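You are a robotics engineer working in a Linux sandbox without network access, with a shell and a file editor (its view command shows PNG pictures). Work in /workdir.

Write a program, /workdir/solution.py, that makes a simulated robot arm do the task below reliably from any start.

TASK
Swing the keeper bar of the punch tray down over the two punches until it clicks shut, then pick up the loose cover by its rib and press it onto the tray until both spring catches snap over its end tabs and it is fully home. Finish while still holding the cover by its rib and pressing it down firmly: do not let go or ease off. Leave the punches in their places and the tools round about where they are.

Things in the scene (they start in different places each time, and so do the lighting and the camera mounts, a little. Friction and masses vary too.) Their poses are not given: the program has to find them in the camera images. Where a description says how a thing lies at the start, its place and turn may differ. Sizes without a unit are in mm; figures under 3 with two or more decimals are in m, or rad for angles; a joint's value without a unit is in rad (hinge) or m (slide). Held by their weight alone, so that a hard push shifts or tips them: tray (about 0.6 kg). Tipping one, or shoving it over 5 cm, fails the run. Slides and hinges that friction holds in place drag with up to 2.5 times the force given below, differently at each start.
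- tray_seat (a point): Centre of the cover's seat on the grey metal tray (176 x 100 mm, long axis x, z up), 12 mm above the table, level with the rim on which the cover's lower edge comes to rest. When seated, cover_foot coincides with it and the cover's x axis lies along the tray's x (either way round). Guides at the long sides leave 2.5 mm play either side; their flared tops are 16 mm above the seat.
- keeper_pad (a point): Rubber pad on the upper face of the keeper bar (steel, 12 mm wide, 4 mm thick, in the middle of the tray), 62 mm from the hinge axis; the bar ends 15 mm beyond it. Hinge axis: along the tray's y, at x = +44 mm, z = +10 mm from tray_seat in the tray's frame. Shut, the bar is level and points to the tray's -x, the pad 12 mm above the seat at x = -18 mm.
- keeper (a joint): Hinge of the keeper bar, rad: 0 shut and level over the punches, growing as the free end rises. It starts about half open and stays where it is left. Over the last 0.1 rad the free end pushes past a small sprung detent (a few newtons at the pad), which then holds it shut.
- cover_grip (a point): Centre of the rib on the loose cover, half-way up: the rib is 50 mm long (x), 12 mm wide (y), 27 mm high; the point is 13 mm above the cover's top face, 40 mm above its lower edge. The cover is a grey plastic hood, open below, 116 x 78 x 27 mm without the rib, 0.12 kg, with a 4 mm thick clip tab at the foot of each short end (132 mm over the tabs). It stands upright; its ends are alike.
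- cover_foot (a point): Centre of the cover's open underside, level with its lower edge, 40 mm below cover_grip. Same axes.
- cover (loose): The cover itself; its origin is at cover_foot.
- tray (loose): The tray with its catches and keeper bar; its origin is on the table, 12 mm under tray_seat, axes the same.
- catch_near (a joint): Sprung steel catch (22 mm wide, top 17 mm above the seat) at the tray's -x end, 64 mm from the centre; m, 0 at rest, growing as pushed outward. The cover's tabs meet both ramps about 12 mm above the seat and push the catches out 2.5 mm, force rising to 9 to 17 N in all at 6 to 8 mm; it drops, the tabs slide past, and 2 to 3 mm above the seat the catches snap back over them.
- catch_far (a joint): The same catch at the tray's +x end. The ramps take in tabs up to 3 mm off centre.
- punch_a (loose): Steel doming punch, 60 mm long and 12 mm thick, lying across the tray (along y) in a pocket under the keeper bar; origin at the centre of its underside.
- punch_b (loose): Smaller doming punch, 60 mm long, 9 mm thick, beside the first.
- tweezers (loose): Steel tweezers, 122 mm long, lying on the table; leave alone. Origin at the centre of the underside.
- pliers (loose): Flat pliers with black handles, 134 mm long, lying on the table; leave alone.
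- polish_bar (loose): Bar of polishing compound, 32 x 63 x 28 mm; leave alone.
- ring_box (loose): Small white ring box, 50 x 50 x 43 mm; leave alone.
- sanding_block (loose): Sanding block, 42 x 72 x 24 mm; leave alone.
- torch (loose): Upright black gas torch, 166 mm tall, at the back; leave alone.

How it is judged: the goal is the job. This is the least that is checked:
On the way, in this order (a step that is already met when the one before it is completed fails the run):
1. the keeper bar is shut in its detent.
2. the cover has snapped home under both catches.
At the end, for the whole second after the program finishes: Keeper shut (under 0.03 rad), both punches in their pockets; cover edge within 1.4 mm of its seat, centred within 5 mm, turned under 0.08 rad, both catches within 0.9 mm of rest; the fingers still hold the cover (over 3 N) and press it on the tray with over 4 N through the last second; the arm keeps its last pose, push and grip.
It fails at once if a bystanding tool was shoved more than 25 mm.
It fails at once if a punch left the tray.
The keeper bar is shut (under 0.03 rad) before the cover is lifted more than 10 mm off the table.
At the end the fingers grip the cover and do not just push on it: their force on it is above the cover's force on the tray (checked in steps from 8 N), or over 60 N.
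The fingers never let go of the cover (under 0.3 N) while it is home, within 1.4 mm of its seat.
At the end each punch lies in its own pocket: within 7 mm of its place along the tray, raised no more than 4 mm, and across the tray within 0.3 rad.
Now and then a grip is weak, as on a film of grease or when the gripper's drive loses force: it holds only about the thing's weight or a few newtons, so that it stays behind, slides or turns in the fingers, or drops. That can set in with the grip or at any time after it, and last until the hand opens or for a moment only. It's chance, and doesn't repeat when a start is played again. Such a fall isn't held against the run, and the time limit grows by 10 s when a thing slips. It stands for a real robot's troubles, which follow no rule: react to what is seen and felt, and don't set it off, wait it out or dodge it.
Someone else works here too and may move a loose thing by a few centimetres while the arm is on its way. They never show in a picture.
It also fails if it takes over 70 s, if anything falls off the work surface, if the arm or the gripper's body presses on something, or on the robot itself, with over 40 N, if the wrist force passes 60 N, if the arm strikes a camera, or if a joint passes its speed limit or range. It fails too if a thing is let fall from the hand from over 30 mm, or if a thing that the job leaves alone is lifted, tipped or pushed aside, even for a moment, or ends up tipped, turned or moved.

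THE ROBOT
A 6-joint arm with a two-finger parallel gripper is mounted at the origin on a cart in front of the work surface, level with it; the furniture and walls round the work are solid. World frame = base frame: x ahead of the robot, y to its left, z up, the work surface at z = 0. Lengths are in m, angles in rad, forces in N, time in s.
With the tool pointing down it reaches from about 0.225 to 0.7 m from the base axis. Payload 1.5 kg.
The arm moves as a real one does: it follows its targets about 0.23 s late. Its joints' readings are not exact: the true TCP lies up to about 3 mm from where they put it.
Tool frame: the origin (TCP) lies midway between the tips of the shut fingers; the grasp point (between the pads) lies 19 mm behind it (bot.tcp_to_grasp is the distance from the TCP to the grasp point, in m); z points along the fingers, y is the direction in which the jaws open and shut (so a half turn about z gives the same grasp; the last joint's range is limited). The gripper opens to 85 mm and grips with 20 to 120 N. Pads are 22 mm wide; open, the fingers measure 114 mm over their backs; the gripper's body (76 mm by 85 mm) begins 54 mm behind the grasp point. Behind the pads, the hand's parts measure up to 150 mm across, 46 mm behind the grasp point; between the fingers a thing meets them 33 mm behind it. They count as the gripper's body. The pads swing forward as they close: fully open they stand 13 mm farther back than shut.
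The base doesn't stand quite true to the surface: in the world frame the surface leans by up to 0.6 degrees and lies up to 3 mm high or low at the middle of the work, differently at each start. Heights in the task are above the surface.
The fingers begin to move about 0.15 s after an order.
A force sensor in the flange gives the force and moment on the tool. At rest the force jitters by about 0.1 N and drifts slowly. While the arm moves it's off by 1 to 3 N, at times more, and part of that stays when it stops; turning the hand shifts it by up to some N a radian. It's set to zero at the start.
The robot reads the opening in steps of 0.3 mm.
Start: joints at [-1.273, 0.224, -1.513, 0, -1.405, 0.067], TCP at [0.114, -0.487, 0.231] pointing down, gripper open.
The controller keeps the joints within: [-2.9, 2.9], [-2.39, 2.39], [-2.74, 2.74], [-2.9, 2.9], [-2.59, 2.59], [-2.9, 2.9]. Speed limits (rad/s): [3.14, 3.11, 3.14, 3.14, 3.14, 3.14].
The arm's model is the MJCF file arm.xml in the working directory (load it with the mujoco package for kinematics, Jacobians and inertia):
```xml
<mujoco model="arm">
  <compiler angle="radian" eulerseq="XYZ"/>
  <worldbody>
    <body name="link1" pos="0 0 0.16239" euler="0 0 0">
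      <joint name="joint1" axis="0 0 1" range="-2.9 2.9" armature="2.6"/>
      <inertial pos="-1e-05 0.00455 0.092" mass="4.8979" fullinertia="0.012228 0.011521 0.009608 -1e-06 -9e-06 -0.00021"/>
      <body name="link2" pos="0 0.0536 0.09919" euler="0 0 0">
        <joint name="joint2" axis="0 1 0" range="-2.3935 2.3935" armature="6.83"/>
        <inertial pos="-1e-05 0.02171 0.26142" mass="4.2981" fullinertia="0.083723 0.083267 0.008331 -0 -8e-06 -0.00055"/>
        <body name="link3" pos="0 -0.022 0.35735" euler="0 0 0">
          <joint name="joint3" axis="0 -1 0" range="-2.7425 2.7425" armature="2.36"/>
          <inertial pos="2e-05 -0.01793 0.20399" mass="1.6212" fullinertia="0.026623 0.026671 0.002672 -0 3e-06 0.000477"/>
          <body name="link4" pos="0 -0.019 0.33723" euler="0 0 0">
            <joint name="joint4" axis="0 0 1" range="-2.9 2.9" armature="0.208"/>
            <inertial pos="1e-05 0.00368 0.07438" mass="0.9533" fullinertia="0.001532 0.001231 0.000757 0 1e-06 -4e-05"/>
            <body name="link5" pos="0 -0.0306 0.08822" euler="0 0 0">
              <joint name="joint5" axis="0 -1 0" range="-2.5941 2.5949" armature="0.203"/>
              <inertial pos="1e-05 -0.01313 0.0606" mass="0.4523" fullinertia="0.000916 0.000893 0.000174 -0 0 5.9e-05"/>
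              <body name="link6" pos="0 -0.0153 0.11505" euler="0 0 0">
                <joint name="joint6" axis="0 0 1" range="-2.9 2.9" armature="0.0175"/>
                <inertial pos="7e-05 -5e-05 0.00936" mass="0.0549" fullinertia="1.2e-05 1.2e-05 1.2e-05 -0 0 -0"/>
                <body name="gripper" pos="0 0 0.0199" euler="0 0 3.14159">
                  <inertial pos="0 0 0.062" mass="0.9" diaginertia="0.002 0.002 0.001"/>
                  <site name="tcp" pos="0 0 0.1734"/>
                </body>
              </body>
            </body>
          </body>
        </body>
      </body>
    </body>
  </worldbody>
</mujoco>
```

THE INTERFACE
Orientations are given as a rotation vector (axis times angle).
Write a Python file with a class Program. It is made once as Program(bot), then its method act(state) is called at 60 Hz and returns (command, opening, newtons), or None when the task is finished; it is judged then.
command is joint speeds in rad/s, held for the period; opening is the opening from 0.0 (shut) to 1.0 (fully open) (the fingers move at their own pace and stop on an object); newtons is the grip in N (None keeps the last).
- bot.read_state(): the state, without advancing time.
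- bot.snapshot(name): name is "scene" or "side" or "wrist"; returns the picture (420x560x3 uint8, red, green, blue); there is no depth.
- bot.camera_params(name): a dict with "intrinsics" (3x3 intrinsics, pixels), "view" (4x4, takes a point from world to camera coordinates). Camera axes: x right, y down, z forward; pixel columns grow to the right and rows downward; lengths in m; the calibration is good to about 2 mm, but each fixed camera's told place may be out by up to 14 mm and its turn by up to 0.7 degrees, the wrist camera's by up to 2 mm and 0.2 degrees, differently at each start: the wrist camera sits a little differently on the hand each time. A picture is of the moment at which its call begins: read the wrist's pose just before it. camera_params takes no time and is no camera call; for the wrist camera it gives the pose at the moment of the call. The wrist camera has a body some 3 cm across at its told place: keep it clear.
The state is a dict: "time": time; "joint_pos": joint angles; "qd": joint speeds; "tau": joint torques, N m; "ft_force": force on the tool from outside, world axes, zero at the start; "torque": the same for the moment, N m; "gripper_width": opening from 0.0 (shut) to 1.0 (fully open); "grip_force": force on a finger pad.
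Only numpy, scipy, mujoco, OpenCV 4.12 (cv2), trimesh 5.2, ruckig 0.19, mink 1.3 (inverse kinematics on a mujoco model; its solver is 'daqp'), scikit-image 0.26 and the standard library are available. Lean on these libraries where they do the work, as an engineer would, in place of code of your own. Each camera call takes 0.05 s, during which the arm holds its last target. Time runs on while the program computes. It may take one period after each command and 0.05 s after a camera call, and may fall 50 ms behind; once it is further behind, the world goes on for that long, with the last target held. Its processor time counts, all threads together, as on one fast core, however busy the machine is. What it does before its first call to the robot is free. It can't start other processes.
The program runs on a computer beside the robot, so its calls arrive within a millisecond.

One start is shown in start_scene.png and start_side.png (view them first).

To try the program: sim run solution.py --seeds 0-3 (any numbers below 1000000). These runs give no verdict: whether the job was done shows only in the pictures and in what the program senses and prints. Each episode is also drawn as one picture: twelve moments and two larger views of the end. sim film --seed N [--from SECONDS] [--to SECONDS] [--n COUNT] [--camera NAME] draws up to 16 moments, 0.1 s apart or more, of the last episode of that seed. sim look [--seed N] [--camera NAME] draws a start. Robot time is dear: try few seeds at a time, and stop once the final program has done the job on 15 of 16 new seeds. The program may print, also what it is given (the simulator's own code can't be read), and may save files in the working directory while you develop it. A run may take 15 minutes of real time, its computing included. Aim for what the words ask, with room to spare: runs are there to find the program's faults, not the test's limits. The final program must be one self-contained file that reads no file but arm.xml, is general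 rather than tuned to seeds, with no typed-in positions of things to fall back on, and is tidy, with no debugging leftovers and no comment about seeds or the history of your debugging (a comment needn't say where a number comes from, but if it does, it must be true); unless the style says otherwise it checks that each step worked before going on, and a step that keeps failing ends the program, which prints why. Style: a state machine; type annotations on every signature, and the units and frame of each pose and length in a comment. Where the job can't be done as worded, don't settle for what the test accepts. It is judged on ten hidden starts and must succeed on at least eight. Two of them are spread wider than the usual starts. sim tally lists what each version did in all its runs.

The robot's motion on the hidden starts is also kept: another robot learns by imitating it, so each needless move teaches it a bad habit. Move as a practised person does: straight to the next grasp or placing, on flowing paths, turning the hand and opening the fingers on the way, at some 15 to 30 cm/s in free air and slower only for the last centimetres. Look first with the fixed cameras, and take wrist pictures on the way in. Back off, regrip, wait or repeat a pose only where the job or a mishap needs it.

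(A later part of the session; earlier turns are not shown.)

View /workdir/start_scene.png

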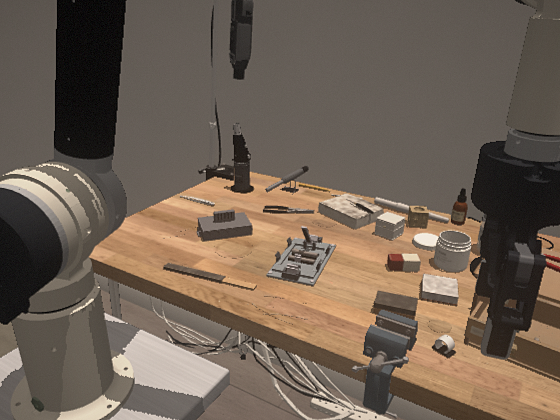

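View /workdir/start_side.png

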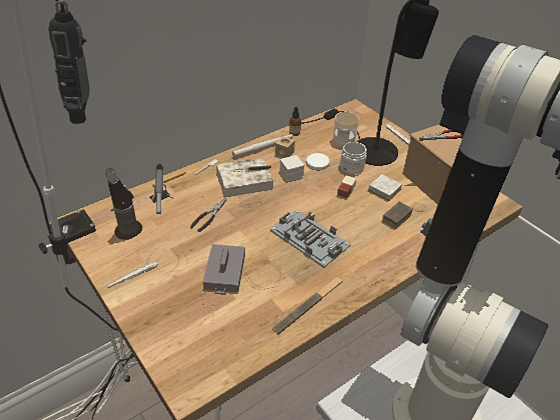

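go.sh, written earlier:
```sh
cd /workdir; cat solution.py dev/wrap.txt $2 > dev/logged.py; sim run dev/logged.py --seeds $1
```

```bash
cd /workdir && sed -n 1,460p solution.py
```

```bash
cd /workdir && sed -n 460,900p solution.py
```

```bash
cd /workdir && cat dev/go.sh dev/wrap.txt dev/show.py dev/ed.py; sim tally | tail -30
```

```text
"""Shut the punch tray's keeper bar, then snap the cover onto the tray and keep pressing it.

The side camera gives a rough place for tray and cover; wrist pictures taken on the way in fix
them precisely, and the force sensor finishes each push.

Units: m, rad, N and s, and px in pictures. Frames:
  world  the robot's base frame.
  tray   origin on the table under the seat's centre, x towards the keeper's hinge, z up.
  cover  origin at cover_foot, x along the rib, z up.
  hand   the tool frame turned half round its x axis: origin at the TCP, z up the fingers.
A "pose" is [x, y, z, roll, pitch, yaw] and a "frame" is its 4x4 matrix; both are in the world
frame unless a comment says otherwise.
"""
from __future__ import annotations

from collections import Counter, deque
from collections.abc import Callable, Generator
from dataclasses import dataclass
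from enum import Enum, auto
from typing import Any

import cv2
import mink
import mujoco
import numpy as np
import ruckig
from scipy.optimize import differential_evolution, least_squares
from scipy.spatial.transform import Rotation

Array = np.ndarray

# Tray geometry: m, tray frame.
PLATE_TOP = 0.005
SEAT_Z = 0.012
HINGE_X, HINGE_Z = 0.044, 0.022
OUTER_RAIL_XS, RAIL_Z = (0.0225, -0.0195), 0.012   # black pocket rails, not symmetric in x
# Keeper bar: m, out from the hinge axis; BAR_FACE is from the axis up to the bar's upper face.
PAD_RADIUS, PUSH_RADIUS, BAR_LENGTH, BAR_FACE = 0.062, 0.066, 0.077, 0.002
KEEPER_UNSEEN = 0.95            # rad; the path for this hinge angle also sweeps up any lower one
# Heights of the cover's foot above the seat, m.
RAMP_HEIGHT, GUIDE_HEIGHT = 0.012, 0.017
# Cover geometry: m, cover frame.
COVER_TOP, RIB_TOP = 0.027, 0.054
# Gripper: m, hand frame.
STROKE = 0.085
FINGER_HALF_WIDTH = 0.011
TIP_GAP = 0.002                 # fingertips above the cover's top face while gripping
GRASP_OPENING = 0.045
EMPTY_WIDTH = 0.005             # a narrower reading means that the rib is not between the fingers
HAND_TO_TOOL = np.diag([1.0, -1.0, -1.0, 1.0])
# Forces, N.
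SQUEEZE, WEAK_SQUEEZE = 80.0, 40.0
FAILED_SQUEEZE = 12.0           # too little for the pads' friction to bear the final push
KEEPER_FORCE, TOUCH_FORCE, PRESS_FORCE, BUMP_FORCE = 9.0, 6.0, 25.0, 7.0
# Heights of the TCP above the table, m.
KEEPER_HOVER, COVER_HOVER, CARRY_HOVER, SEARCH_HOVER = 0.125, 0.100, 0.092, 0.150
# Speeds, m/s.
TRAVEL_SPEED, LIFT_SPEED, DESCENT_SPEED, FEEL_SPEED, PUSH_SPEED = 0.28, 0.20, 0.13, 0.03, 0.016
# Times, s.
DT = 1 / 60
LOOK_INTERVAL = 0.3
TIME_LIMIT = 66.0
MAX_TRIES = 6                   # entries into any one state


# ------------------------------------------------------------------------------------ geometry

def to_frame(pose: Array) -> Array:
    frame = np.eye(4)
    frame[:3, :3], frame[:3, 3] = Rotation.from_euler("xyz", pose[3:]).as_matrix(), pose[:3]
    return frame


def to_pose(frame: Array) -> Array:
    return np.r_[frame[:3, 3], Rotation.from_matrix(frame[:3, :3]).as_euler("xyz")]


def apply(frame: Array, points: Array) -> Array:
    return points @ frame[:3, :3].T + frame[:3, 3]


def facing(pose: Array, yaw: float) -> Array:
    """The pose, turned by half turns about its own z so that its yaw is nearest to `yaw`."""
    turns = round((yaw - pose[5]) / np.pi)
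    return np.r_[pose[:3], (-1.0) ** turns * pose[3:5], pose[5] + turns * np.pi]


def within_wrist_range(pose: Array, yaw: float) -> Array:
    """Like `facing`, but keeps the last joint clear of its limits."""
    outward = np.arctan2(pose[1], pose[0])
    return facing(pose, float(np.clip(yaw, outward - 0.9, outward + 0.9)))


def keeper_point(angle: Array | float, radius: Array | float, y: Array | float = 0.0) -> Array:
    """Points on the keeper's upper face (m, tray frame) at hinge angle `angle`."""
    cos, sin = np.cos(angle), np.sin(angle)
    return np.stack(np.broadcast_arrays(HINGE_X - radius * cos + BAR_FACE * sin, y,
                                        HINGE_Z + radius * sin + BAR_FACE * cos), axis=-1)


@dataclass(frozen=True)
class Box:
    """A thing's outer shape (m, own frame), standing on z = 0."""
    half_x: float
    half_y: float
    height: float
    end_gap: tuple[float, float]    # range of |y| in which fittings break the ends' outline
    side_gap: tuple[float, float]   # range of |x| in which fittings break the sides' outline

    def corners(self, margin: float = 0.0) -> Array:
        return np.array([(sx * (self.half_x + margin), sy * (self.half_y + margin), z)
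                         for sx in (-1, 1) for sy in (-1, 1) for z in (0.0, self.height)])

    def outline(self, eye: Array) -> tuple[Array, Array]:
        """Points on the outline as seen from `eye`, and their outward normals (own frame)."""
        points, normals = [], []
        halves = (self.half_x, self.half_y)
        for axis, (low, high) in enumerate((self.end_gap, self.side_gap)):
            reach = halves[1 - axis] - 0.004
            along = np.linspace(-reach, reach, int(2 * reach / 0.0025))
            along = along[(np.abs(along) < low) | (np.abs(along) >= high)]
            for sign in (-1, 1):
                edge = np.zeros((len(along), 3))
                edge[:, axis], edge[:, 1 - axis] = sign * halves[axis], along
                edge[:, 2] = 0.0 if sign * eye[axis] > halves[axis] else self.height
                points.append(edge)
                normals.append(np.tile(sign * np.eye(3)[axis], (len(along), 1)))
        return np.vstack(points), np.vstack(normals)


TRAY = Box(0.088, 0.050, PLATE_TOP, end_gap=(0.0, 0.022), side_gap=(0.018, 0.052))
COVER = Box(0.058, 0.039, COVER_TOP, end_gap=(0.0, 0.015), side_gap=(0.0, 0.0))


# -------------------------------------------------------------------------------------- vision

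# How far a fit may leave its first guess: standard deviations of the pose, m and rad.
ON_TABLE = np.array([0.01, 0.01, 0.005, 1e-4, 1e-4, 0.1])
AT_KNOWN_HEIGHT = np.array([0.01, 0.01, 1e-4, 1e-4, 1e-4, 0.1])
NEW_GRIP = np.array([0.01, 0.01, 0.01, 0.003, 0.02, 0.03])
OLD_GRIP = np.array([0.005, 5e-5, 0.01, 1e-4, 0.02, 1e-4])     # a slip stays in the plane of the pads
FALLEN = np.array([0.01, 0.01, 0.01, 0.1, 0.1, 0.1])


class View:
    """A picture with its camera, split into the layers that the fits use."""

    def __init__(self, image: Array, params: dict[str, Array]) -> None:
        self.camera = np.asarray(params["intrinsics"]) @ np.asarray(params["view"])[:3]
        self.eye = np.linalg.inv(params["view"])[:3, 3]     # m, world
        red, green, blue = cv2.split(image.astype(np.float32))
        self.light = red + green + blue + 20
        self.shade = np.log(self.light)
        warmth = (red - blue) / self.light                  # much the same in and out of shadow
        sparse = warmth[::8, ::8]
        bench = float(np.median(sparse[sparse > 0.08])) if np.any(sparse > 0.08) else 0.16
        self.wood = np.clip(1 + (warmth - bench) / 0.16, -0.5, 1.5)     # 0 on grey, 1 on wood
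        self.clear = np.ones_like(warmth)                   # 0 where something is in the way
        self.backdrop = np.zeros_like(warmth)               # 1 where the tray is behind the cover

    def project(self, points: Array) -> Array:
        """Pixels of world points."""
        rays = points @ self.camera[:, :3].T + self.camera[:, 3]
        return rays[..., :2] / np.maximum(rays[..., 2:], 0.01)

    @staticmethod
    def sample(layer: Array, pixels: Array) -> Array:
        """The layer's values at the pixels; 0 outside the picture."""
        grid = pixels.astype(np.float32).reshape(len(pixels), -1, 2)
        return cv2.remap(layer, grid, None, cv2.INTER_LINEAR).reshape(pixels.shape[:-1])

    def paint(self, layer: Array, points: Array, value: float) -> None:
        """Fill the convex hull of world points."""
        cv2.fillConvexPoly(layer, cv2.convexHull(self.project(points).round().astype(np.int32)), value)

    def hide(self, frame: Array, box: Box) -> None:
        self.paint(self.clear, apply(frame, box.corners(0.002)), 0.0)

    def hide_hand(self, hand: Array, width: float) -> None:
        """Mask the fingers and their links (m, hand frame) at the opening `width`."""
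        finger, links = (width / 2 - 0.003, width / 2 + 0.020, 0.0), (-0.003, 0.1, 0.042)
        for side in (-1, 1):
            for inner, outer, low in (finger, links):
                block = [(x, side * y, z) for x in (-0.02, 0.012) for y in (inner, outer) for z in (low, 0.08)]
                self.paint(self.clear, apply(hand, np.array(block)), 0.0)


def search(view: View, box: Box, centre: Array, reach: tuple[float, float], yaws: Array) -> tuple[Array, float]:
    """Rough pose and score (up to 1) of a level grey box on wood, within `reach` (m, world x and y) of `centre`."""
    cell = 0.003    # m, of the top-down grid onto which the picture is resampled
    plane = centre[2] + box.height
    half = int((np.hypot(box.half_x, box.half_y) + 0.025) / cell)
    nx, ny = (int(r / cell) + half for r in reach)
    grid = np.full((2 * ny + 1, 2 * nx + 1, 3), plane)
    grid[..., 0] = centre[0] + cell * np.arange(-nx, nx + 1)
    grid[..., 1] = centre[1] + cell * np.arange(-ny, ny + 1)[:, None]
    pixels = view.project(grid)
    grey = np.clip(4 * (0.5 - view.sample(view.wood, pixels)), -1, 1) * view.sample(view.clear, pixels)
    disc = cv2.getStructuringElement(cv2.MORPH_ELLIPSE, (7, 7))
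    best, best_score = centre, -np.inf
    for yaw in yaws:
        rays = apply(to_frame(np.r_[centre[:3], 0, 0, yaw]), box.corners()) - view.eye
        flat = (view.eye + rays * (plane - view.eye[2]) / rays[:, 2:] - centre[:3])[:, :2]
        inside = np.zeros((2 * half + 1, 2 * half + 1), np.uint8)
        cv2.fillConvexPoly(inside, cv2.convexHull((16 * (flat / cell + half)).round().astype(np.int32)), 1, shift=4)
        rim, ring = inside - cv2.erode(inside, disc), cv2.dilate(inside, disc) - inside
        template = 0.3 * rim / rim.sum() + 0.2 * inside / inside.sum() - 0.5 * ring / ring.sum()
        _, score, _, (col, row) = cv2.minMaxLoc(cv2.matchTemplate(grey, template.astype(np.float32), cv2.TM_CCORR))
        if score > best_score:
            best, best_score = np.r_[grid[row + half, col + half, :2], centre[2], 0, 0, yaw], score
    return best, best_score


def find_edges(view: View, box: Box, pose: Array, span: int, faint: bool) -> tuple[Array, Array, Array, int]:
    """Look up to `span` px either side of the box's expected outline for the real one.

    Returns the outline points that were found (m, own frame), their pixels, the outline's normals
    in the picture, and the number of points that were in view. The top face's edges against the
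    tray are faint and easily mistaken, and are used only if `faint` is set.
    """
    frame = to_frame(pose)
    points, normals = box.outline(apply(np.linalg.inv(frame), view.eye))
    pixels = view.project(apply(frame, points))
    tangent = view.project(apply(frame, points + 0.001 * np.cross(normals, (0, 0, 1)))) - pixels
    outward = view.project(apply(frame, points + 0.001 * normals)) - pixels
    across = tangent[:, ::-1] * (1, -1) / np.linalg.norm(tangent, axis=1, keepdims=True)
    across *= np.sign(np.sum(across * outward, axis=1, keepdims=True))
    steps = np.arange(-span - 2, span + 2.1, 0.5)
    lines = pixels[:, None] + across[:, None] * steps[:, None]
    seen = view.sample(view.clear, lines).min(axis=1) > 0.99
    wood, light, shade = (view.sample(layer, lines) for layer in (view.wood, view.light, view.shade))

    def rise(values: Array) -> Array:
        return (values[:, 8:] - values[:, :-8] + values[:, 6:-2] - values[:, 2:-6]) / 2

    # Against wood an edge is a step in colour. Against the tray it is a step in brightness, a rising
    # one where the outline is the foot of a wall, as the walls are dark.
    on_grey = view.sample(view.backdrop, lines[:, span * 2 + 6, None]) > 0.5
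    contrast = np.where(points[:, 2:] == 0, rise(shade), np.abs(rise(shade)))
    nearness = 1 - 0.5 * np.abs(steps[4:-4]) / span
    strength = np.where(on_grey, np.tanh(contrast / 0.15) * nearness + 0.05 * contrast, rise(wood))
    start = strength.argmax(axis=1)
    window = np.take_along_axis(np.where(on_grey, light, wood * light), start[:, None] + np.arange(9), axis=1)
    jump = window[:, -1:] - window[:, :1]
    share = np.clip((window - window[:, :1]) * jump / (jump ** 2 + 1), -0.2, 1.2)
    offset = steps[start + 8] - np.trapezoid(share, dx=0.5, axis=1)
    seen &= faint | ~on_grey[:, 0] | (points[:, 2] == 0)
    found = seen & (strength.max(axis=1) > 0.4)
    return points[found], (pixels + across * offset[:, None])[found], across[found], int(seen.sum())


def refine(view: View, box: Box, guess: Array, sigma: Array, tolerance: float = 0.7,
           faint: bool = False) -> Array | None:
    """The pose that fits the box's outline to the picture.

    None if the outline leaves the pose loose, or if too little of it fits within `tolerance` px.
    """
    def misfit(change: Array) -> Array:
        moved = view.project(apply(to_frame(guess + change * sigma), points))
        return np.r_[np.sum((moved - pixels) * across, axis=1), change]

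    change = np.zeros(6)
    for span in (9, 4, 2):
        points, pixels, across, seen = find_edges(view, box, guess + change * sigma, span, faint)
        if len(points) < 25:
            return None
        fit = least_squares(misfit, change, loss="soft_l1", f_scale=0.4, ftol=1e-3, max_nfev=12)
        change = fit.x
    spread = np.sqrt(np.diag(np.linalg.inv(fit.jac.T @ fit.jac + 1e-3 * np.eye(6)))) * sigma
    matched = np.sum(np.abs(fit.fun[:-6]) < tolerance) / seen
    return guess + change * sigma if matched > 0.6 and spread[:2].max() < 0.002 else None


def track(view: View, box: Box, guess: Array, sigma: Array = ON_TABLE) -> Array | None:
    """Pose of a box that stands on the table within some centimetres of `guess`."""
    rough, _ = search(view, box, guess, (0.08, 0.08), guess[5] + np.linspace(-0.56, 0.56, 15))
    return refine(view, box, rough, sigma, tolerance=1.5)    # pictures taken in passing are blurred


def find_fallen_cover(view: View, guess: Array, table: float) -> Array | None:
    """Pose of a cover near `guess` that may lie askew on the tray; `table` is the table's world z.

    Its top face is sought as a plain grey rectangle with an edge all round.
    """
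    slopes = [cv2.Sobel(cv2.GaussianBlur(layer, (0, 0), 0.8), cv2.CV_32F, dx, 1 - dx) / 8
              for layer in (view.shade, 0.25 * view.wood) for dx in (1, 0)]
    slopes = np.where(np.hypot(*slopes[:2]) > np.hypot(*slopes[2:]), slopes[:2], slopes[2:])
    steep, sector = np.hypot(*slopes) > 0.03, np.arctan2(slopes[1], slopes[0]) * 8 / np.pi
    near_edge = np.stack([np.exp(-cv2.distanceTransform(
        (~(steep & (np.abs((sector - k + 4) % 8 - 4) < 0.8))).astype(np.uint8), cv2.DIST_L2, 3) / 3) for k in range(8)])
    plain = cv2.blur((~steep & (view.wood < 0.5)).astype(np.float32), (5, 5)) ** 2
    near_edge, plain = (np.where(view.clear > 0, layer, 0.6) for layer in (near_edge, plain))

    top = np.array([(sx * COVER.half_x, sy * COVER.half_y, COVER_TOP) for sx, sy in ((1, 1), (-1, 1), (-1, -1), (1, -1))])
    border = np.linspace(top, np.roll(top, -1, axis=0), 14, axis=1)[:, 1:-1].reshape(-1, 3)
    face = [(x, y, COVER_TOP) for x in np.linspace(-0.053, 0.053, 11) for y in np.linspace(-0.034, 0.034, 8)
            if abs(x) > 0.04 or abs(y) > 0.018]
    model = np.vstack([border, face])

    def cost(poses: Array) -> Array:
        turns = Rotation.from_euler("xyz", poses[3:].T).as_matrix()
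        pixels = view.project(model @ turns.transpose(0, 2, 1) + poses[:3].T[:, None])
        sides = pixels[:, :len(border)].reshape(len(pixels), 4, -1, 2)
        run = sides[:, :, -1] - sides[:, :, 0]
        sectors = (np.arctan2(run[..., 1], run[..., 0]) * 8 / np.pi + 4).round().astype(int) % 8
        cols, rows = (pixels[..., i].round().astype(int).clip(0, plain.shape[1 - i] - 1) for i in (0, 1))
        edges = near_edge[sectors.repeat(sides.shape[2], axis=1), rows[:, :len(border)], cols[:, :len(border)]]
        return -edges.mean(axis=1) - 1.5 * plain[rows[:, len(border):], cols[:, len(border):]].mean(axis=1)

    middle = np.r_[guess[:2], table + 0.016, 0, 0, guess[5]]
    reach = np.array([0.07, 0.07, 0.019, 0.45, 0.35, 0.8])
    best = differential_evolution(cost, np.c_[middle - reach, middle + reach], strategy="randtobest1bin", popsize=30,
                                  maxiter=110, recombination=0.9, tol=0.004, polish=False, vectorized=True,
                                  updating="deferred")
    return refine(view, COVER, best.x, FALLEN, faint=True)


def rail_contrast(view: View, tray: Array) -> float:
    """How much darker the outer pocket rails are than the plate beside them, as a log ratio."""
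    def shade(shift: float) -> float:
        points = [[(x + np.sign(x) * shift, y, RAIL_Z) for y in np.linspace(-0.026, 0.026, 14)] for x in OUTER_RAIL_XS]
        return float(np.median(view.sample(view.shade, view.project(apply(to_frame(tray), np.array(points))))))

    return shade(0.005) - shade(0.0)


def orient_tray(view: View, tray: Array) -> Array:
    """The tray's pose the right way round: the way in which its rails fall on black."""
    return max((facing(tray, tray[5] + turn) for turn in (0, np.pi)), key=lambda way: rail_contrast(view, way))


def keeper_angle(view: View, tray: Array) -> float | None:
    """The hinge angle at which the black pad lies between two stretches of bright bar, if in view."""
    angles = np.arange(-0.1, 1.4, 0.01)[:, None, None]

    def brightness(offsets: Array) -> Array:
        points = keeper_point(angles, PAD_RADIUS + offsets[:, None], np.linspace(-0.004, 0.004, 5))
        pixels = view.project(apply(to_frame(tray), points))
        in_view = view.sample(view.clear, pixels).min(axis=(1, 2)) > 0.99
        return np.where(in_view, view.sample(view.shade, pixels).mean(axis=(1, 2)), np.nan)

    bar = np.minimum(*(brightness(side * np.linspace(0.0085, 0.0125, 4)) for side in (-1, 1)))
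    contrast = np.nan_to_num(bar - brightness(np.linspace(-0.0075, 0.0075, 9)))
    return float(angles.flat[contrast.argmax()]) if contrast.max() > 0.6 else None


# -------------------------------------------------------------------------------------- motion

class Profile:
    """A jerk-limited motion whose goal may change at any time."""

    def __init__(self, start: Array, acceleration: list[float], jerk: list[float],
                 synchronization: ruckig.Synchronization) -> None:
        size = len(start)
        self.planner = ruckig.Ruckig(size, DT)
        self.input, self.output = ruckig.InputParameter(size), ruckig.OutputParameter(size)
        self.input.current_position = list(start)
        self.input.max_acceleration, self.input.max_jerk = acceleration, jerk
        self.synchronization = synchronization
        self.aim(start, [0.1] * size)

    def aim(self, goal: Array, speeds: list[float]) -> None:
        self.goal, self.remaining = goal, np.inf    # remaining: s until the goal is reached
        self.input.control_interface = ruckig.ControlInterface.Position
        self.input.synchronization = self.synchronization
        self.input.target_position, self.input.max_velocity = list(goal), speeds
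        self.input.target_velocity = [0.0] * len(goal)

    def run(self, velocity: list[float]) -> None:
        self.input.control_interface = ruckig.ControlInterface.Velocity
        self.input.target_velocity = velocity

    def step(self) -> Array:
        try:
            self.planner.update(self.input, self.output)
        except ruckig.RuckigError:
            self.input.synchronization = ruckig.Synchronization.No
            self.planner.update(self.input, self.output)
        self.output.pass_to_input(self.input)
        self.remaining = max(self.output.trajectory.duration - self.output.time, 0.0)
        return np.array(self.output.new_position)


class SlackTakeUp:
    """Feeds a joint across its dead band when it reverses.

    A joint that reverses stands still for some 7 mrad, which its servo makes up only once it runs
    slowly. This adds most of that at once and fades it out as the servo takes over.
    """
    HALF_BAND = np.array([0.003, 0.003, 0.003, 0.0, 0.003, 0.0])    # rad, per joint

    def __init__(self) -> None:
        self.side = np.zeros(6)     # -1 to 1: the side of the band that each joint bears on
        self.lead = np.zeros(6)     # rad, added to the joint targets

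    def step(self, speeds: Array, in_contact: bool) -> Array:
        """Joint speeds to add for this period."""
        side = np.clip(self.side + speeds * DT / 0.0005, -1, 1)
        change = -3.5 * DT * self.lead / (1 + (speeds / 0.075) ** 4)
        if not in_contact:
            change += self.HALF_BAND * (side - self.side)
        self.side, self.lead = side, self.lead + change
        return change / DT


class Arm:
    """Turns goals for the hand's pose into joint speeds.

    Height and travel are planned apart, so that rising, travelling and descending blend into one
    another. Corrections ride on top of the travel and leave its plan undisturbed.
    """
    LEVEL = [0, 1, 3, 4, 5]     # the parts of a pose other than its height

    def __init__(self, model: mujoco.MjModel, joints: Array) -> None:
        self.commanded, self.measured = mink.Configuration(model, joints.copy()), mink.Configuration(model)
        self.task = mink.FrameTask("tcp", "site", position_cost=1.0, orientation_cost=0.3, lm_damping=0.01)
        self.limits = [mink.ConfigurationLimit(model, min_distance_from_limits=0.05),
                       mink.VelocityLimit(model, {f"joint{i}": 2.2 for i in range(1, 7)})]
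        self.target = to_pose(self.hand_frame(joints))      # the commanded pose, which the hand trails
        acceleration, jerk = [0.7, 0.7, 3.0, 3.0, 4.0], [4.0, 4.0, 20.0, 20.0, 25.0]
        self.travel = Profile(self.target[self.LEVEL], acceleration, jerk, ruckig.Synchronization.Phase)
        self.trim = Profile(np.zeros(5), acceleration, jerk, ruckig.Synchronization.No)
        self.height = Profile(self.target[2:3], [0.9], [10.0], ruckig.Synchronization.No)
        self.slack = SlackTakeUp()
        self.remaining = 0.0    # s until travel and corrections are over

    def hand_frame(self, joints: Array) -> Array:
        self.measured.update(joints)
        return self.measured.get_transform_frame_to_world("tcp", "site").as_matrix() @ HAND_TO_TOOL

    def move_over(self, pose: Array) -> None:
        """Travel to the pose, leaving the height alone."""
        way = np.abs(pose[:2] - self.target[:2]) + 1e-9
        per_axis = TRAVEL_SPEED * way.max() / np.linalg.norm(way)
        self.travel.aim(pose[self.LEVEL] - self.trim.goal, [per_axis, per_axis, 0.8, 0.8, 1.4])
        self.remaining = np.inf

    def correct(self, pose: Array) -> None:
        """Shift the end of the current travel to the pose."""
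        self.trim.aim(pose[self.LEVEL] - self.travel.goal, [0.12, 0.12, 0.5, 0.5, 0.8])

    def move_to_height(self, z: float, speed: float = LIFT_SPEED) -> None:
        self.height.aim(np.array([z]), [speed])

    def sink(self, speed: float) -> None:
        self.height.run([-speed])

    def braking_speed(self, z: float, final: float) -> float:
        """The descent speed from which the hand slows to `final` by world height `z`."""
        room = max(self.target[2] - z, 0.0)
        return min(DESCENT_SPEED, final + 7.0 * room)

    def step(self, in_contact: bool) -> Array:
        """Joint speeds for this period."""
        self.target[self.LEVEL] = self.travel.step() + self.trim.step()
        self.target[2] = self.height.step()[0]
        self.remaining = max(self.travel.remaining, self.trim.remaining)
        self.task.set_target(mink.SE3.from_matrix(to_frame(self.target) @ HAND_TO_TOOL))
        speeds = mink.solve_ik(self.commanded, [self.task], DT, "daqp", damping=1e-6, limits=self.limits)
        self.commanded.integrate_inplace(speeds, DT)
```

```text
        self.commanded.integrate_inplace(speeds, DT)
        return speeds + self.slack.step(speeds, in_contact)


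# ------------------------------------------------------------------------------- state machine

class State(Enum):
    SURVEY = auto()
    REACH_KEEPER = auto()
    SHUT_KEEPER = auto()
    LEAVE_KEEPER = auto()
    REACH_COVER = auto()
    GRASP = auto()
    LIFT = auto()
    CARRY = auto()
    SNAP = auto()
    CENTRE = auto()
    PRESS = auto()
    DONE = auto()
    # Entered only after a mishap.
    SET_DOWN = auto()
    FIND_COVER = auto()
    BACK_OFF = auto()
    REGRIP = auto()
    RENEW_GRIP = auto()


class Failure(Exception):
    """The job cannot go on; the message says why."""


Step = Generator[None, None, State]     # yields once per control period, returns the next state


class Program:
    """The state machine. Each state is the method of the same name."""

    def __init__(self, bot: Any) -> None:
        model = mujoco.MjModel.from_xml_path("arm.xml")
        cv2.setNumThreads(1)
        self.bot = bot
        self.arm = Arm(model, np.array(bot.read_state()["joint_pos"]))
        self.opening = STROKE               # m, commanded
        # Sensed anew in each period.
        self.time = 0.0
        self.hand = self.arm.target.copy()  # pose
        self.width, self.grip = STROKE, 0.0     # m between the fingers, N on a pad
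        self.push = 0.0                     # N, upward on the hand since the last tare
        self.forces: deque[float] = deque(maxlen=30)
        self.force_zero = 0.0
        # Known about the scene.
        self.tray, self.cover = np.zeros(6), np.zeros(6)    # poses
        self.keeper = KEEPER_UNSEEN         # rad, hinge angle
        self.held = np.eye(4)               # the cover's frame in the hand frame
        self.touch_offset = 0.0             # m, felt height less seen height
        self.fallen = False                 # the cover may lie askew
        self.grip_seen = False              # `held` has been measured in the present grip
        self.slipped = False                # the cover has shifted in the present grip
        self.peak_push, self.snapped = 0.0, False   # N on the catches' ramps; their give was felt
        self.looked = -np.inf               # s, time of the last wrist picture
        self.state = State.SURVEY
        self.machine = self.run()

    def act(self, state: dict[str, Any]) -> tuple[Array, float, float] | None:
        self.time = state["time"]
        self.hand = to_pose(self.arm.hand_frame(state["joint_pos"]))
        self.width, self.grip = state["gripper_width"] * STROKE, state["grip_force"]
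        self.forces.append(state["ft_force"][2])
        self.push = float(np.mean(list(self.forces)[-2:])) - self.force_zero
        try:
            if self.time > TIME_LIMIT:
                raise Failure("out of time")
            next(self.machine)
        except StopIteration:
            return None
        except Failure as failure:
            print(f"Gave up in {self.state.name}: {failure}.")
            return None
        return self.arm.step(in_contact=self.push > 4), self.opening / STROKE, SQUEEZE

    def run(self) -> Generator[None, None, None]:
        entries: Counter[State] = Counter()
        while self.state is not State.DONE:
            entries[self.state] += 1
            if entries[self.state] > MAX_TRIES:
                raise Failure(f"this step has been tried {MAX_TRIES} times")
            self.state = yield from getattr(self, self.state.name.lower())()
        print(f"Done after {self.time:.1f} s: the cover is home, pressed with {self.push:.0f} N.")

    def mishap(self, what: str, remedy: State) -> State:
        print(f"{self.time:.1f} s: {what}; going to {remedy.name}.")
        return remedy

    # ---- sensing

    def tare(self) -> None:
        self.force_zero, self.push = float(np.median(self.forces)), 0.0

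    def look(self) -> tuple[View, Array]:
        """A wrist picture and the hand's frame at that moment."""
        state, params = self.bot.read_state(), self.bot.camera_params("wrist")
        view = View(self.bot.snapshot("wrist"), params)
        hand = self.arm.hand_frame(state["joint_pos"])
        view.hide_hand(hand, state["gripper_width"] * STROKE)
        self.looked = state["time"]
        return view, hand

    def mark_tray(self, view: View) -> None:
        view.paint(view.backdrop, apply(to_frame(self.tray), TRAY.corners(0.002)), 1.0)

    def near(self, pose: Array) -> bool:
        """Whether the hand is nearly over the pose, and so slow enough for sharp pictures."""
        return bool(np.linalg.norm(self.hand[:2] - pose[:2]) < 0.045)

    def see_tray(self) -> bool:
        """Update the tray's pose and, if the pad shows, the keeper's angle."""
        view, _ = self.look()
        tray = track(view, TRAY, self.tray)
        if tray is None:
            return False
        tray = orient_tray(view, tray)
        if abs(tray[5] - self.tray[5]) > np.pi / 2:
            self.keeper = KEEPER_UNSEEN
        angle = keeper_angle(view, tray)
        self.tray, self.keeper = tray, self.keeper if angle is None else angle
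        return True

    def see_keeper_open(self) -> bool:
        """Whether a picture shows the keeper raised; if so, note its angle."""
        view, _ = self.look()
        tray = track(view, TRAY, self.tray)
        angle = None if tray is None else keeper_angle(view, tray)
        if angle is None or angle < 0.065:
            return False
        self.keeper = angle
        return True

    def see_cover(self) -> bool:
        """Update the pose of the loose cover."""
        view, _ = self.look()
        if self.in_guides(self.cover):
            return rail_contrast(view, self.tray) < 0.3
        if self.fallen:
            self.mark_tray(view)
            cover = refine(view, COVER, self.cover, FALLEN, tolerance=1.0, faint=True)
        else:
            view.hide(to_frame(self.tray), TRAY)
            cover = track(view, COVER, self.cover, ON_TABLE if self.near(self.cover) else AT_KNOWN_HEIGHT)
        if cover is not None:
            self.cover = cover
        return cover is not None

    def seek_cover(self) -> Array | None:
        """Pose of a cover that may have fallen on the table, on the tray or between its guides."""
        view, _ = self.look()
        rough, _ = search(view, COVER, self.cover, (0.14, 0.14), self.cover[5] + np.linspace(-1.5, 1.5, 31))
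        self.mark_tray(view)
        cover = refine(view, COVER, rough, FALLEN)
        if cover is None:
            cover = find_fallen_cover(view, self.cover, self.tray[2])
        if cover is None:
            # Between the guides it hardly shows against the tray, but it hides the pockets.
            hidden = self.near(self.tray) and rail_contrast(view, self.tray) < 0.3
            return self.ramp_pose() if hidden else None
        return self.ramp_pose() if self.in_guides(cover) else cover

    def see_held(self, view: View, hand: Array) -> None:
        """Update the cover's place in the hand if the grip is new or the cover has shifted."""
        self.mark_tray(view)
        cover = refine(view, COVER, to_pose(hand @ self.held), OLD_GRIP if self.grip_seen else NEW_GRIP)
        view.backdrop[:] = 0
        if cover is None:
            return
        held = to_pose(np.linalg.inv(hand) @ to_frame(cover))
        if not self.grip_seen or np.any(np.abs(held - to_pose(self.held))[[0, 2, 4]] > (0.002, 0.002, 0.04)):
            self.held, self.grip_seen = to_frame(held), True
            sag = -held[2] - (COVER_TOP + TIP_GAP + self.touch_offset)
            self.slipped = sag > 0.006 or abs(held[0]) > 0.012 or abs(held[4]) > 0.1

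    def see_seat(self) -> bool:
        """Update the tray's pose from what shows of it past the held cover."""
        view, hand = self.look()
        self.see_held(view, hand)
        view.hide(hand @ self.held, COVER)
        tray = track(view, TRAY, self.tray)
        if tray is None:
            return False
        # A picture taken in passing is blurred: it can only show that the tray has been moved.
        if self.arm.remaining == 0 or np.linalg.norm(tray[:2] - self.tray[:2]) > 0.006:
            self.tray = tray
        return True

    def off_centre(self) -> float:
        """How far the held cover has to go to be centred between the catches: m, along the tray's x."""
        return float(to_frame(self.tray)[:3, 0] @ (self.seat_pose() - self.hand)[:3])

    def see_off_centre(self) -> float:
        """`off_centre` from a fresh picture; 0 if the tray does not show."""
        return self.off_centre() if self.see_seat() else 0.0

    def dropped(self) -> bool:
        return self.width < EMPTY_WIDTH

    def weak(self) -> bool:
        return self.grip < WEAK_SQUEEZE

    def ramp_pose(self) -> Array:
        """The pose of a cover that rests between the guides on the catches' ramps."""
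        return np.r_[self.tray[:2], self.tray[2] + SEAT_Z + RAMP_HEIGHT, 0, 0, self.tray[5]]

    def in_guides(self, cover: Array) -> bool:
        error = facing(cover, self.tray[5]) - self.ramp_pose()
        return bool(np.linalg.norm(error[:2]) < 0.004 and abs(error[5]) < 0.06)

    # ---- goals for the hand (poses)

    def keeper_pose(self, z: float) -> Array:
        """Where the shut fingers' leading edge meets the keeper's pad when that is at world height `z`."""
        steepest = min(self.keeper + 0.15, 1.4)
        rise = (z - self.tray[2] - HINGE_Z - BAR_FACE) / PUSH_RADIUS
        edge = keeper_point(np.arcsin(np.clip(rise, 0, np.sin(steepest))), PUSH_RADIUS)
        point = apply(to_frame(self.tray), edge + (FINGER_HALF_WIDTH, 0, 0))
        return facing(np.r_[point, 0, 0, self.tray[5]], self.arm.travel.goal[-1])

    def grasp_pose(self) -> Array:
        """Where the open fingers straddle the rib. An earlier grip shows where the camera sees their middle."""
        point = apply(to_frame(self.cover), np.array([0, -self.held[1, 3], COVER_TOP + TIP_GAP + self.touch_offset]))
        return np.r_[point, self.cover[3:]]

    def seat_pose(self) -> Array:
        """Where the held cover is home. A slight tilt in the hand is the table's lean, and is kept."""
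        held = to_pose(self.held)
        held[3:5] = 0.0, held[4] if abs(held[4]) > 0.02 else 0.0
        seat = np.r_[self.tray[:2], self.tray[2] + SEAT_Z, 0, 0, self.tray[5]]
        seat = within_wrist_range(seat, self.arm.travel.goal[-1])
        return facing(to_pose(to_frame(seat) @ np.linalg.inv(to_frame(held))), seat[5])

    def seat_gap(self) -> float:
        """Height of the held cover's foot above the seat, m."""
        return float(self.hand[2] - self.seat_pose()[2])

    # ---- shared moves

    def approach(self, observe: Callable[[], bool], goal: Callable[[], Array], gate: Callable[[], float],
                 interrupted: Callable[[], bool] = lambda: False) -> Generator[None, None, bool]:
        """Home in on a goal with wrist pictures and descend to the world height `gate`.

        Above the gate the hand is clear of the thing. It passes only if a last picture there finds
        the thing still in place. Returns False if the thing is not seen or on an interruption.
        """
        sighted, sinking, misses = False, False, 0
        while not interrupted():
            near = np.linalg.norm(self.hand[:2] - goal()[:2]) < 0.12
            due = near and not sinking and self.time > self.looked + LOOK_INTERVAL
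            at_gate = sinking and self.arm.target[2] < gate()
            if due or at_gate:
                before = goal()
                sighted = observe()
                self.arm.correct(goal())
                if at_gate:
                    if sighted and np.linalg.norm(goal()[:2] - before[:2]) < 0.008:
                        self.tare()
                        return True
                    sinking = False
                    self.arm.move_to_height(gate())
                misses += not sighted and self.arm.remaining == 0
                if misses > 2:
                    break
            yield
            if sighted and not sinking and self.arm.remaining < 0.4:
                sinking = self.arm.target[2] > gate() + 0.015 or self.arm.remaining < 0.1
                if sinking:
                    self.arm.sink(DESCENT_SPEED)
        return False

    def rise_to(self, z: float, clear: float) -> Generator[None, None, None]:
        """Head for world height `z`, and return once the command has passed the height `clear`."""
        self.arm.move_to_height(z)
        while self.arm.target[2] < min(clear, z - 0.001):
            yield

    def lower_onto(self, z: float, speed: float,
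                   interrupted: Callable[[], bool] = lambda: False) -> Generator[None, None, bool]:
        """Lower the hand to world height `z`; False on an interruption or a bump well above it."""
        self.arm.move_to_height(z, speed)
        while self.hand[2] > z + 0.010 or self.arm.target[2] > z + 0.001:
            if interrupted() or self.push > BUMP_FORCE:
                self.arm.move_to_height(self.hand[2])
                return not interrupted() and self.hand[2] < z + 0.01
            yield
        return True

    def feel_for_snap(self) -> None:
        self.peak_push = max(self.peak_push, self.push)
        self.snapped |= self.peak_push > 6 and self.push < 0.5 * self.peak_push

    def press_with(self, force: float) -> None:
        """Command one period of building up the push to `force`, never easing off."""
        self.arm.sink(max(0.00045 * (force - self.push), 0.0))

    def wait_for(self, condition: Callable[[], bool], seconds: float) -> Generator[None, None, bool]:
        deadline = self.time + seconds
        while not condition() and self.time < deadline:
            yield
        return condition()

    # ---- states

    def survey(self) -> Step:
        """Find tray and cover roughly with a fixed camera, anywhere on the bench within reach."""
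        bench, reach = np.array([0.51, 0, 0, 0, 0, 0]), (0.19, 0.36)
        yaws = np.linspace(-np.pi / 2, np.pi / 2, 24, endpoint=False)
        for name in ("side", "scene"):
            params = self.bot.camera_params(name)
            view = View(self.bot.snapshot(name), params)
            self.tray, tray_score = search(view, TRAY, bench, reach, yaws)
            view.paint(view.wood, apply(to_frame(self.tray), TRAY.corners()), 0.7)
            self.cover, cover_score = search(view, COVER, bench, reach, yaws)
            yield
            if min(tray_score, cover_score) > 0.5:
                return State.REACH_KEEPER
        raise Failure("neither fixed camera shows both the tray and the cover")

    def reach_keeper(self) -> Step:
        """Bring the shut fingers over the keeper's pad."""
        def goal() -> Array:
            return self.keeper_pose(np.inf)

        def above_bar() -> float:
            return self.tray[2] + HINGE_Z + BAR_LENGTH * np.sin(min(self.keeper + 0.1, 1.5)) + 0.012

        self.opening = 0.0
        rough = self.tray.copy()
        hover = self.tray[2] + KEEPER_HOVER
        self.arm.move_over(facing(goal(), np.arctan2(self.tray[1], self.tray[0])))
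        yield
        drop = self.arm.target[2] - hover
        self.arm.move_to_height(hover, max(drop / (self.arm.remaining + 0.2), 0.02) if drop > 0 else LIFT_SPEED)
        if (yield from self.approach(self.see_tray, goal, above_bar)):
            self.cover[:3] += self.tray[:3] - rough[:3]     # the fixed camera errs alike for both
            return State.SHUT_KEEPER
        return self.mishap("the wrist camera does not find the tray", State.SURVEY)

    def shut_keeper(self) -> Step:
        """Follow the pad's arc down until the bar is felt to be on its stop."""
        stop = self.tray[2] + HINGE_Z + BAR_FACE    # world height of the shut pad
        deadline = self.time + 3.0
        while self.push < (KEEPER_FORCE if self.hand[2] < stop + 0.005 else 2 * KEEPER_FORCE):
            if self.arm.target[2] < stop - 0.012 or self.time > deadline:
                break
            self.arm.correct(self.keeper_pose(self.arm.target[2] - 0.025))
            if self.arm.target[2] > stop + 0.001:
                self.arm.sink(self.arm.braking_speed(stop + 0.001, PUSH_SPEED))
            else:
                self.arm.sink(max(0.0008 * (KEEPER_FORCE + 4 - self.push), 0.0))
            yield
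        offset = self.hand[2] - stop
        if self.push > KEEPER_FORCE and abs(offset) < 0.005:
            self.touch_offset, self.keeper = offset, 0.0
            return State.LEAVE_KEEPER
        yield from self.rise_to(self.tray[2] + KEEPER_HOVER, self.tray[2] + 0.1)
        return self.mishap("the keeper's stop was not felt where it should be", State.REACH_KEEPER)

    def leave_keeper(self) -> Step:
        """Set off for the cover, and check in passing that the keeper has stayed shut."""
        yield from self.rise_to(self.tray[2] + COVER_HOVER, self.tray[2] + 0.036)
        self.opening = GRASP_OPENING
        # Of two turns that are nearly equal, take the one that has the camera leading the way.
        yaw, way = self.arm.target[5], self.cover[:2] - self.hand[:2]
        self.cover = within_wrist_range(self.cover, yaw + 0.3 * np.sin(np.arctan2(way[1], way[0]) - yaw))
        self.arm.move_over(self.grasp_pose())
        yield from self.wait_for(lambda: self.hand[2] > self.tray[2] + 0.075, 1.0)
        if self.see_keeper_open():
            return self.mishap("the keeper is not shut", State.REACH_KEEPER)
        return State.REACH_COVER

    def reach_cover(self) -> Step:
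        """Bring the open fingers down round the rib."""
        if not (yield from self.wait_for(lambda: self.width > GRASP_OPENING - 0.01, 1.0)):
            raise Failure("the fingers do not open")
        if not (yield from self.approach(self.see_cover, self.grasp_pose, lambda: self.cover[2] + RIB_TOP + 0.012)):
            return self.mishap("the wrist camera does not find the cover", State.FIND_COVER)
        if not (yield from self.lower_onto(self.grasp_pose()[2], FEEL_SPEED if self.fallen else DESCENT_SPEED)):
            return self.mishap("the fingers bumped into something", State.FIND_COVER)
        return State.GRASP

    def grasp(self) -> Step:
        """Close on the rib, and check that it is there and firmly held."""
        self.opening = 0.0
        yield from self.wait_for(lambda: not self.weak() or self.dropped(), 0.8)
        if self.dropped():
            return self.mishap("the fingers closed on nothing", State.FIND_COVER)
        self.held = np.linalg.inv(to_frame(self.hand)) @ to_frame(self.cover)
        self.slipped, self.grip_seen = False, False
        if self.weak():
            return self.mishap("the grip is weak", State.REGRIP)
        return State.SNAP if self.in_guides(self.cover) else State.LIFT

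    def lift(self) -> Step:
        """Raise the cover, set off for the tray, and check that the cover comes along."""
        start = self.hand[2]
        self.arm.move_to_height(max(self.tray[2] + CARRY_HOVER, start + 0.035))
        yield from self.wait_for(lambda: self.arm.target[2] > start + 0.016 or self.weak(), 1.0)
        if not self.weak():
            self.arm.move_over(self.seat_pose())
            yield from self.wait_for(lambda: self.hand[2] > start + 0.009 or self.weak(), 1.0)
        if not self.weak():
            self.see_held(*self.look())
            yield
        if self.weak() or self.slipped:
            return self.mishap("the grip does not hold the cover", State.SET_DOWN)
        return State.CARRY

    def carry(self) -> Step:
        """Bring the cover over the seat and start down."""
        self.arm.correct(self.seat_pose())
        if (yield from self.approach(self.see_seat, self.seat_pose,
                                     lambda: self.seat_pose()[2] + GUIDE_HEIGHT + 0.012, self.dropped)):
            return State.SNAP
        if self.dropped():
            return self.lost_cover()
        return self.mishap("the wrist camera does not find the tray", State.BACK_OFF)

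    def snap(self) -> Step:
        """Line the cover up above the guides, then push it past the catches to just short of its seat."""
        lined_up, checked = self.time + 0.1, False      # s, from when the cover may enter the guides
        self.peak_push, self.snapped = 0.0, False
        while self.arm.target[2] > self.seat_pose()[2] + 0.0005:
            gap = self.seat_gap()
            if self.dropped():
                return self.lost_cover()
            if gap > RAMP_HEIGHT + 0.002 and self.push > 2 * BUMP_FORCE:
                return self.mishap("the cover landed on top of the guides or catches", State.BACK_OFF)
            if self.push > PRESS_FORCE:
                return State.PRESS
            if (self.weak() or self.slipped) and RAMP_HEIGHT - 0.002 < gap < RAMP_HEIGHT + 0.004:
                self.cover, self.fallen = self.ramp_pose(), True
                return self.mishap("the grip is not firm enough to press with", State.REGRIP)
            self.feel_for_snap()
            if self.arm.remaining > 0:
                lined_up = self.time + 0.1
```

```text
cd /workdir; cat solution.py dev/wrap.txt $2 > dev/logged.py; sim run dev/logged.py --seeds $1


import pickle as _pk, time as _tm
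np.set_printoptions(precision=4,suppress=True,linewidth=160)
class _Bot:
    def __init__(s,b): s.b=b; s.pics=[]; s.tcp_to_grasp=b.tcp_to_grasp
    def read_state(s): return s.b.read_state()
    def camera_params(s,n): return s.b.camera_params(n)
    def snapshot(s,n):
        st,p=s.b.read_state(),s.b.camera_params(n); im=s.b.snapshot(n); s.pics.append((n,st,p,im)); return im
_P=Program
def _f(a): return ' '.join('%.1f'%(1e3*x) for x in a)
class Program(_P):
    def __init__(s,bot):
        super().__init__(_Bot(bot)); s._log=[]; s._name='dev/data/run_%d.pkl'%_tm.time_ns(); s._st=None; s._tr=[]
    def _save(s): _pk.dump((s._log,s.bot.pics),open(s._name,'wb'))
    def _pre(s,st): return st
    def _post(s,c): return c
    def see_tray(s):
        r=super().see_tray(); print('  %.2f keeper'%s.time,r,_f(s.tray[[0,1,2,5]]),s.keeper and round(s.keeper,2)); return r
    def see_off_centre(s):
        r=super().see_off_centre(); print('  %.2f off %.1f F %.0f'%(s.time,r*1e3,s.push)); return r
    def see_cover(s):
        r=super().see_cover(); print('  %.2f cover'%s.time,r,_f(s.cover)); return r
    def see_held(s,*a):
        h=s.held; super().see_held(*a)
        if s.held is not h: print('  %.2f held'%s.time,_f(to_pose(s.held)))
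    def see_seat(s):
        r=super().see_seat(); print('  %.2f seat'%s.time,r,_f(s.tray[[0,1,2,5]])); return r
    def act(s,st):
        t=_tm.process_time()
        try: c=super().act(s._pre(st))
        except BaseException: s._save(); raise
        if c is not None: c=s._post(c)
        if s.state!=s._st:
            s._st=s.state; s._tr.append('%s %.1f'%(s.state.name,s.time))
            if s.state.name=='REACH_KEEPER': print('  survey',_f(s.tray[[0,1,5]]),'|',_f(s.cover[[0,1,5]]))
        s._log.append(dict(st=st,c=c,state=s.state.name,hand=s.hand.copy(),tgt=s.arm.target.copy(),f=np.array([s.push]),cpu=_tm.process_time()-t,tray=s.tray.copy(),cover=s.cover.copy(),held=s.held.copy()))
        if c is None:
            v,H=s.look(); s._save(); v.hide(H@s.held,COVER); T=refine(v,TRAY,s.tray,ON_TABLE); print('  FINAL cover in tray',None if T is None else _f(to_pose(np.linalg.inv(to_frame(T))@H@s.held)),'snapped',s.snapped,'peak %.1f'%s.peak_push, s._name[-12:]); print(', '.join(s._tr)); print('  touch %.1f gap %.1f grip %.0f xyerr %s'%(s.touch_offset*1e3,s.seat_gap()*1e3,s.grip,_f((s.hand-s.seat_pose())[:2])))
        return c
import sys; sys.path.insert(0,'dev')
from k import *
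np.set_printoptions(precision=1,suppress=True,linewidth=170)
f=glob.glob('dev/data/run_*%s*'%sys.argv[1])[0]
log,pics=pickle.load(open(f,'rb'))
if len(sys.argv)>2:
  for l in [l for l in log if float(sys.argv[2])<=l['st']['time']<=float(sys.argv[3])][::int(sys.argv[4])]:
    s=l['st']; print('%.2f'%s['time'],l['state'][:9],l['tgt'][:3]*1e3,l['hand']*1e3,l['f'],s['ft_force'],np.round(s['torque']*100),'%.1f %.1f'%(s['gripper_width']*85,s['grip_force']))
else:
  im=[]
  for n,st,p,i in pics:
    i=i[...,::-1].copy(); cv2.putText(i,'%.2f'%st['time'],(5,20),0,.7,(0,0,255),2); im.append(i)
  while len(im)%4: im.append(im[0]*0)
  z=cv2.vconcat([cv2.hconcat(im[i:i+4]) for i in range(0,len(im),4)]); cv2.imwrite('/tmp/z.png',cv2.resize(z,None,fx=.8,fy=.8,interpolation=cv2.INTER_AREA))
  print('cpu',np.sort([l['cpu'] for l in log])[::-1][:20]*1e3,np.median([l['cpu'] for l in log]))
s=open('/workdir/solution.py').read()
def rep(a,b):
    global s
    assert s.count(a)==1,a
    s=s.replace(a,b)
def block(a,b,new):
    global s
    i=s.index(a); j=s.index(b,i) if b else len(s); s=s[:i]+new+s[j:]
def save(): open('/workdir/solution.py','w').write(s)
versions 1-4: 6 runs
version 5, dev/logged.py: 3 runs, on seeds 2,4-5; peak wrist force 63 N, highest fall 0 mm, largest shift of a thing to be left alone 0 mm
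version 6, dev/logged.py: 4 runs, on seeds 5-8; peak wrist force 28 N, highest fall 0 mm, largest shift of a thing to be left alone 0 mm
version 7, dev/logged.py: 2 runs, on seeds 9,11; peak wrist force 24 N, highest fall 29 mm, largest shift of a thing to be left alone 0 mm
version 8, dev/logged.py: 2 runs, on seeds 11-12; peak wrist force 24 N, highest fall 23 mm, largest shift of a thing to be left alone 0 mm
version 9, dev/logged.py: 1 runs, on seeds 3; peak wrist force 18 N, highest fall 8 mm, largest shift of a thing to be left alone 0 mm
version 10, dev/logged.py: 1 runs, on seeds 3; peak wrist force 41 N, highest fall 8 mm, largest shift of a thing to be left alone 0 mm
version 11, dev/logged.py: 1 runs, on seeds 13; peak wrist force 29 N, highest fall 0 mm, largest shift of a thing to be left alone 0 mm
version 12, dev/logged.py: 1 runs, on seeds 3; peak wrist force 41 N, highest fall 8 mm, largest shift of a thing to be left alone 0 mm
version 13, dev/logged.py: 6 runs, on seeds 40-45; peak wrist force 31 N, highest fall 0 mm, largest shift of a thing to be left alone 0 mm
version 14, dev/logged.py: 5 runs, on seeds 41,44,46-48; peak wrist force 43 N, highest fall 0 mm, largest shift of a thing to be left alone 0 mm
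version 15, dev/logged.py: 5 runs, on seeds 5,41,44,47-48; peak wrist force 27 N, highest fall 0 mm, largest shift of a thing to be left alone 0 mm
version 16, dev/logged.py: 5 runs, on seeds 44,47,49-51; peak wrist force 48 N, highest fall 0 mm, largest shift of a thing to be left alone 0 mm
The program as it stands hasn't run.
```

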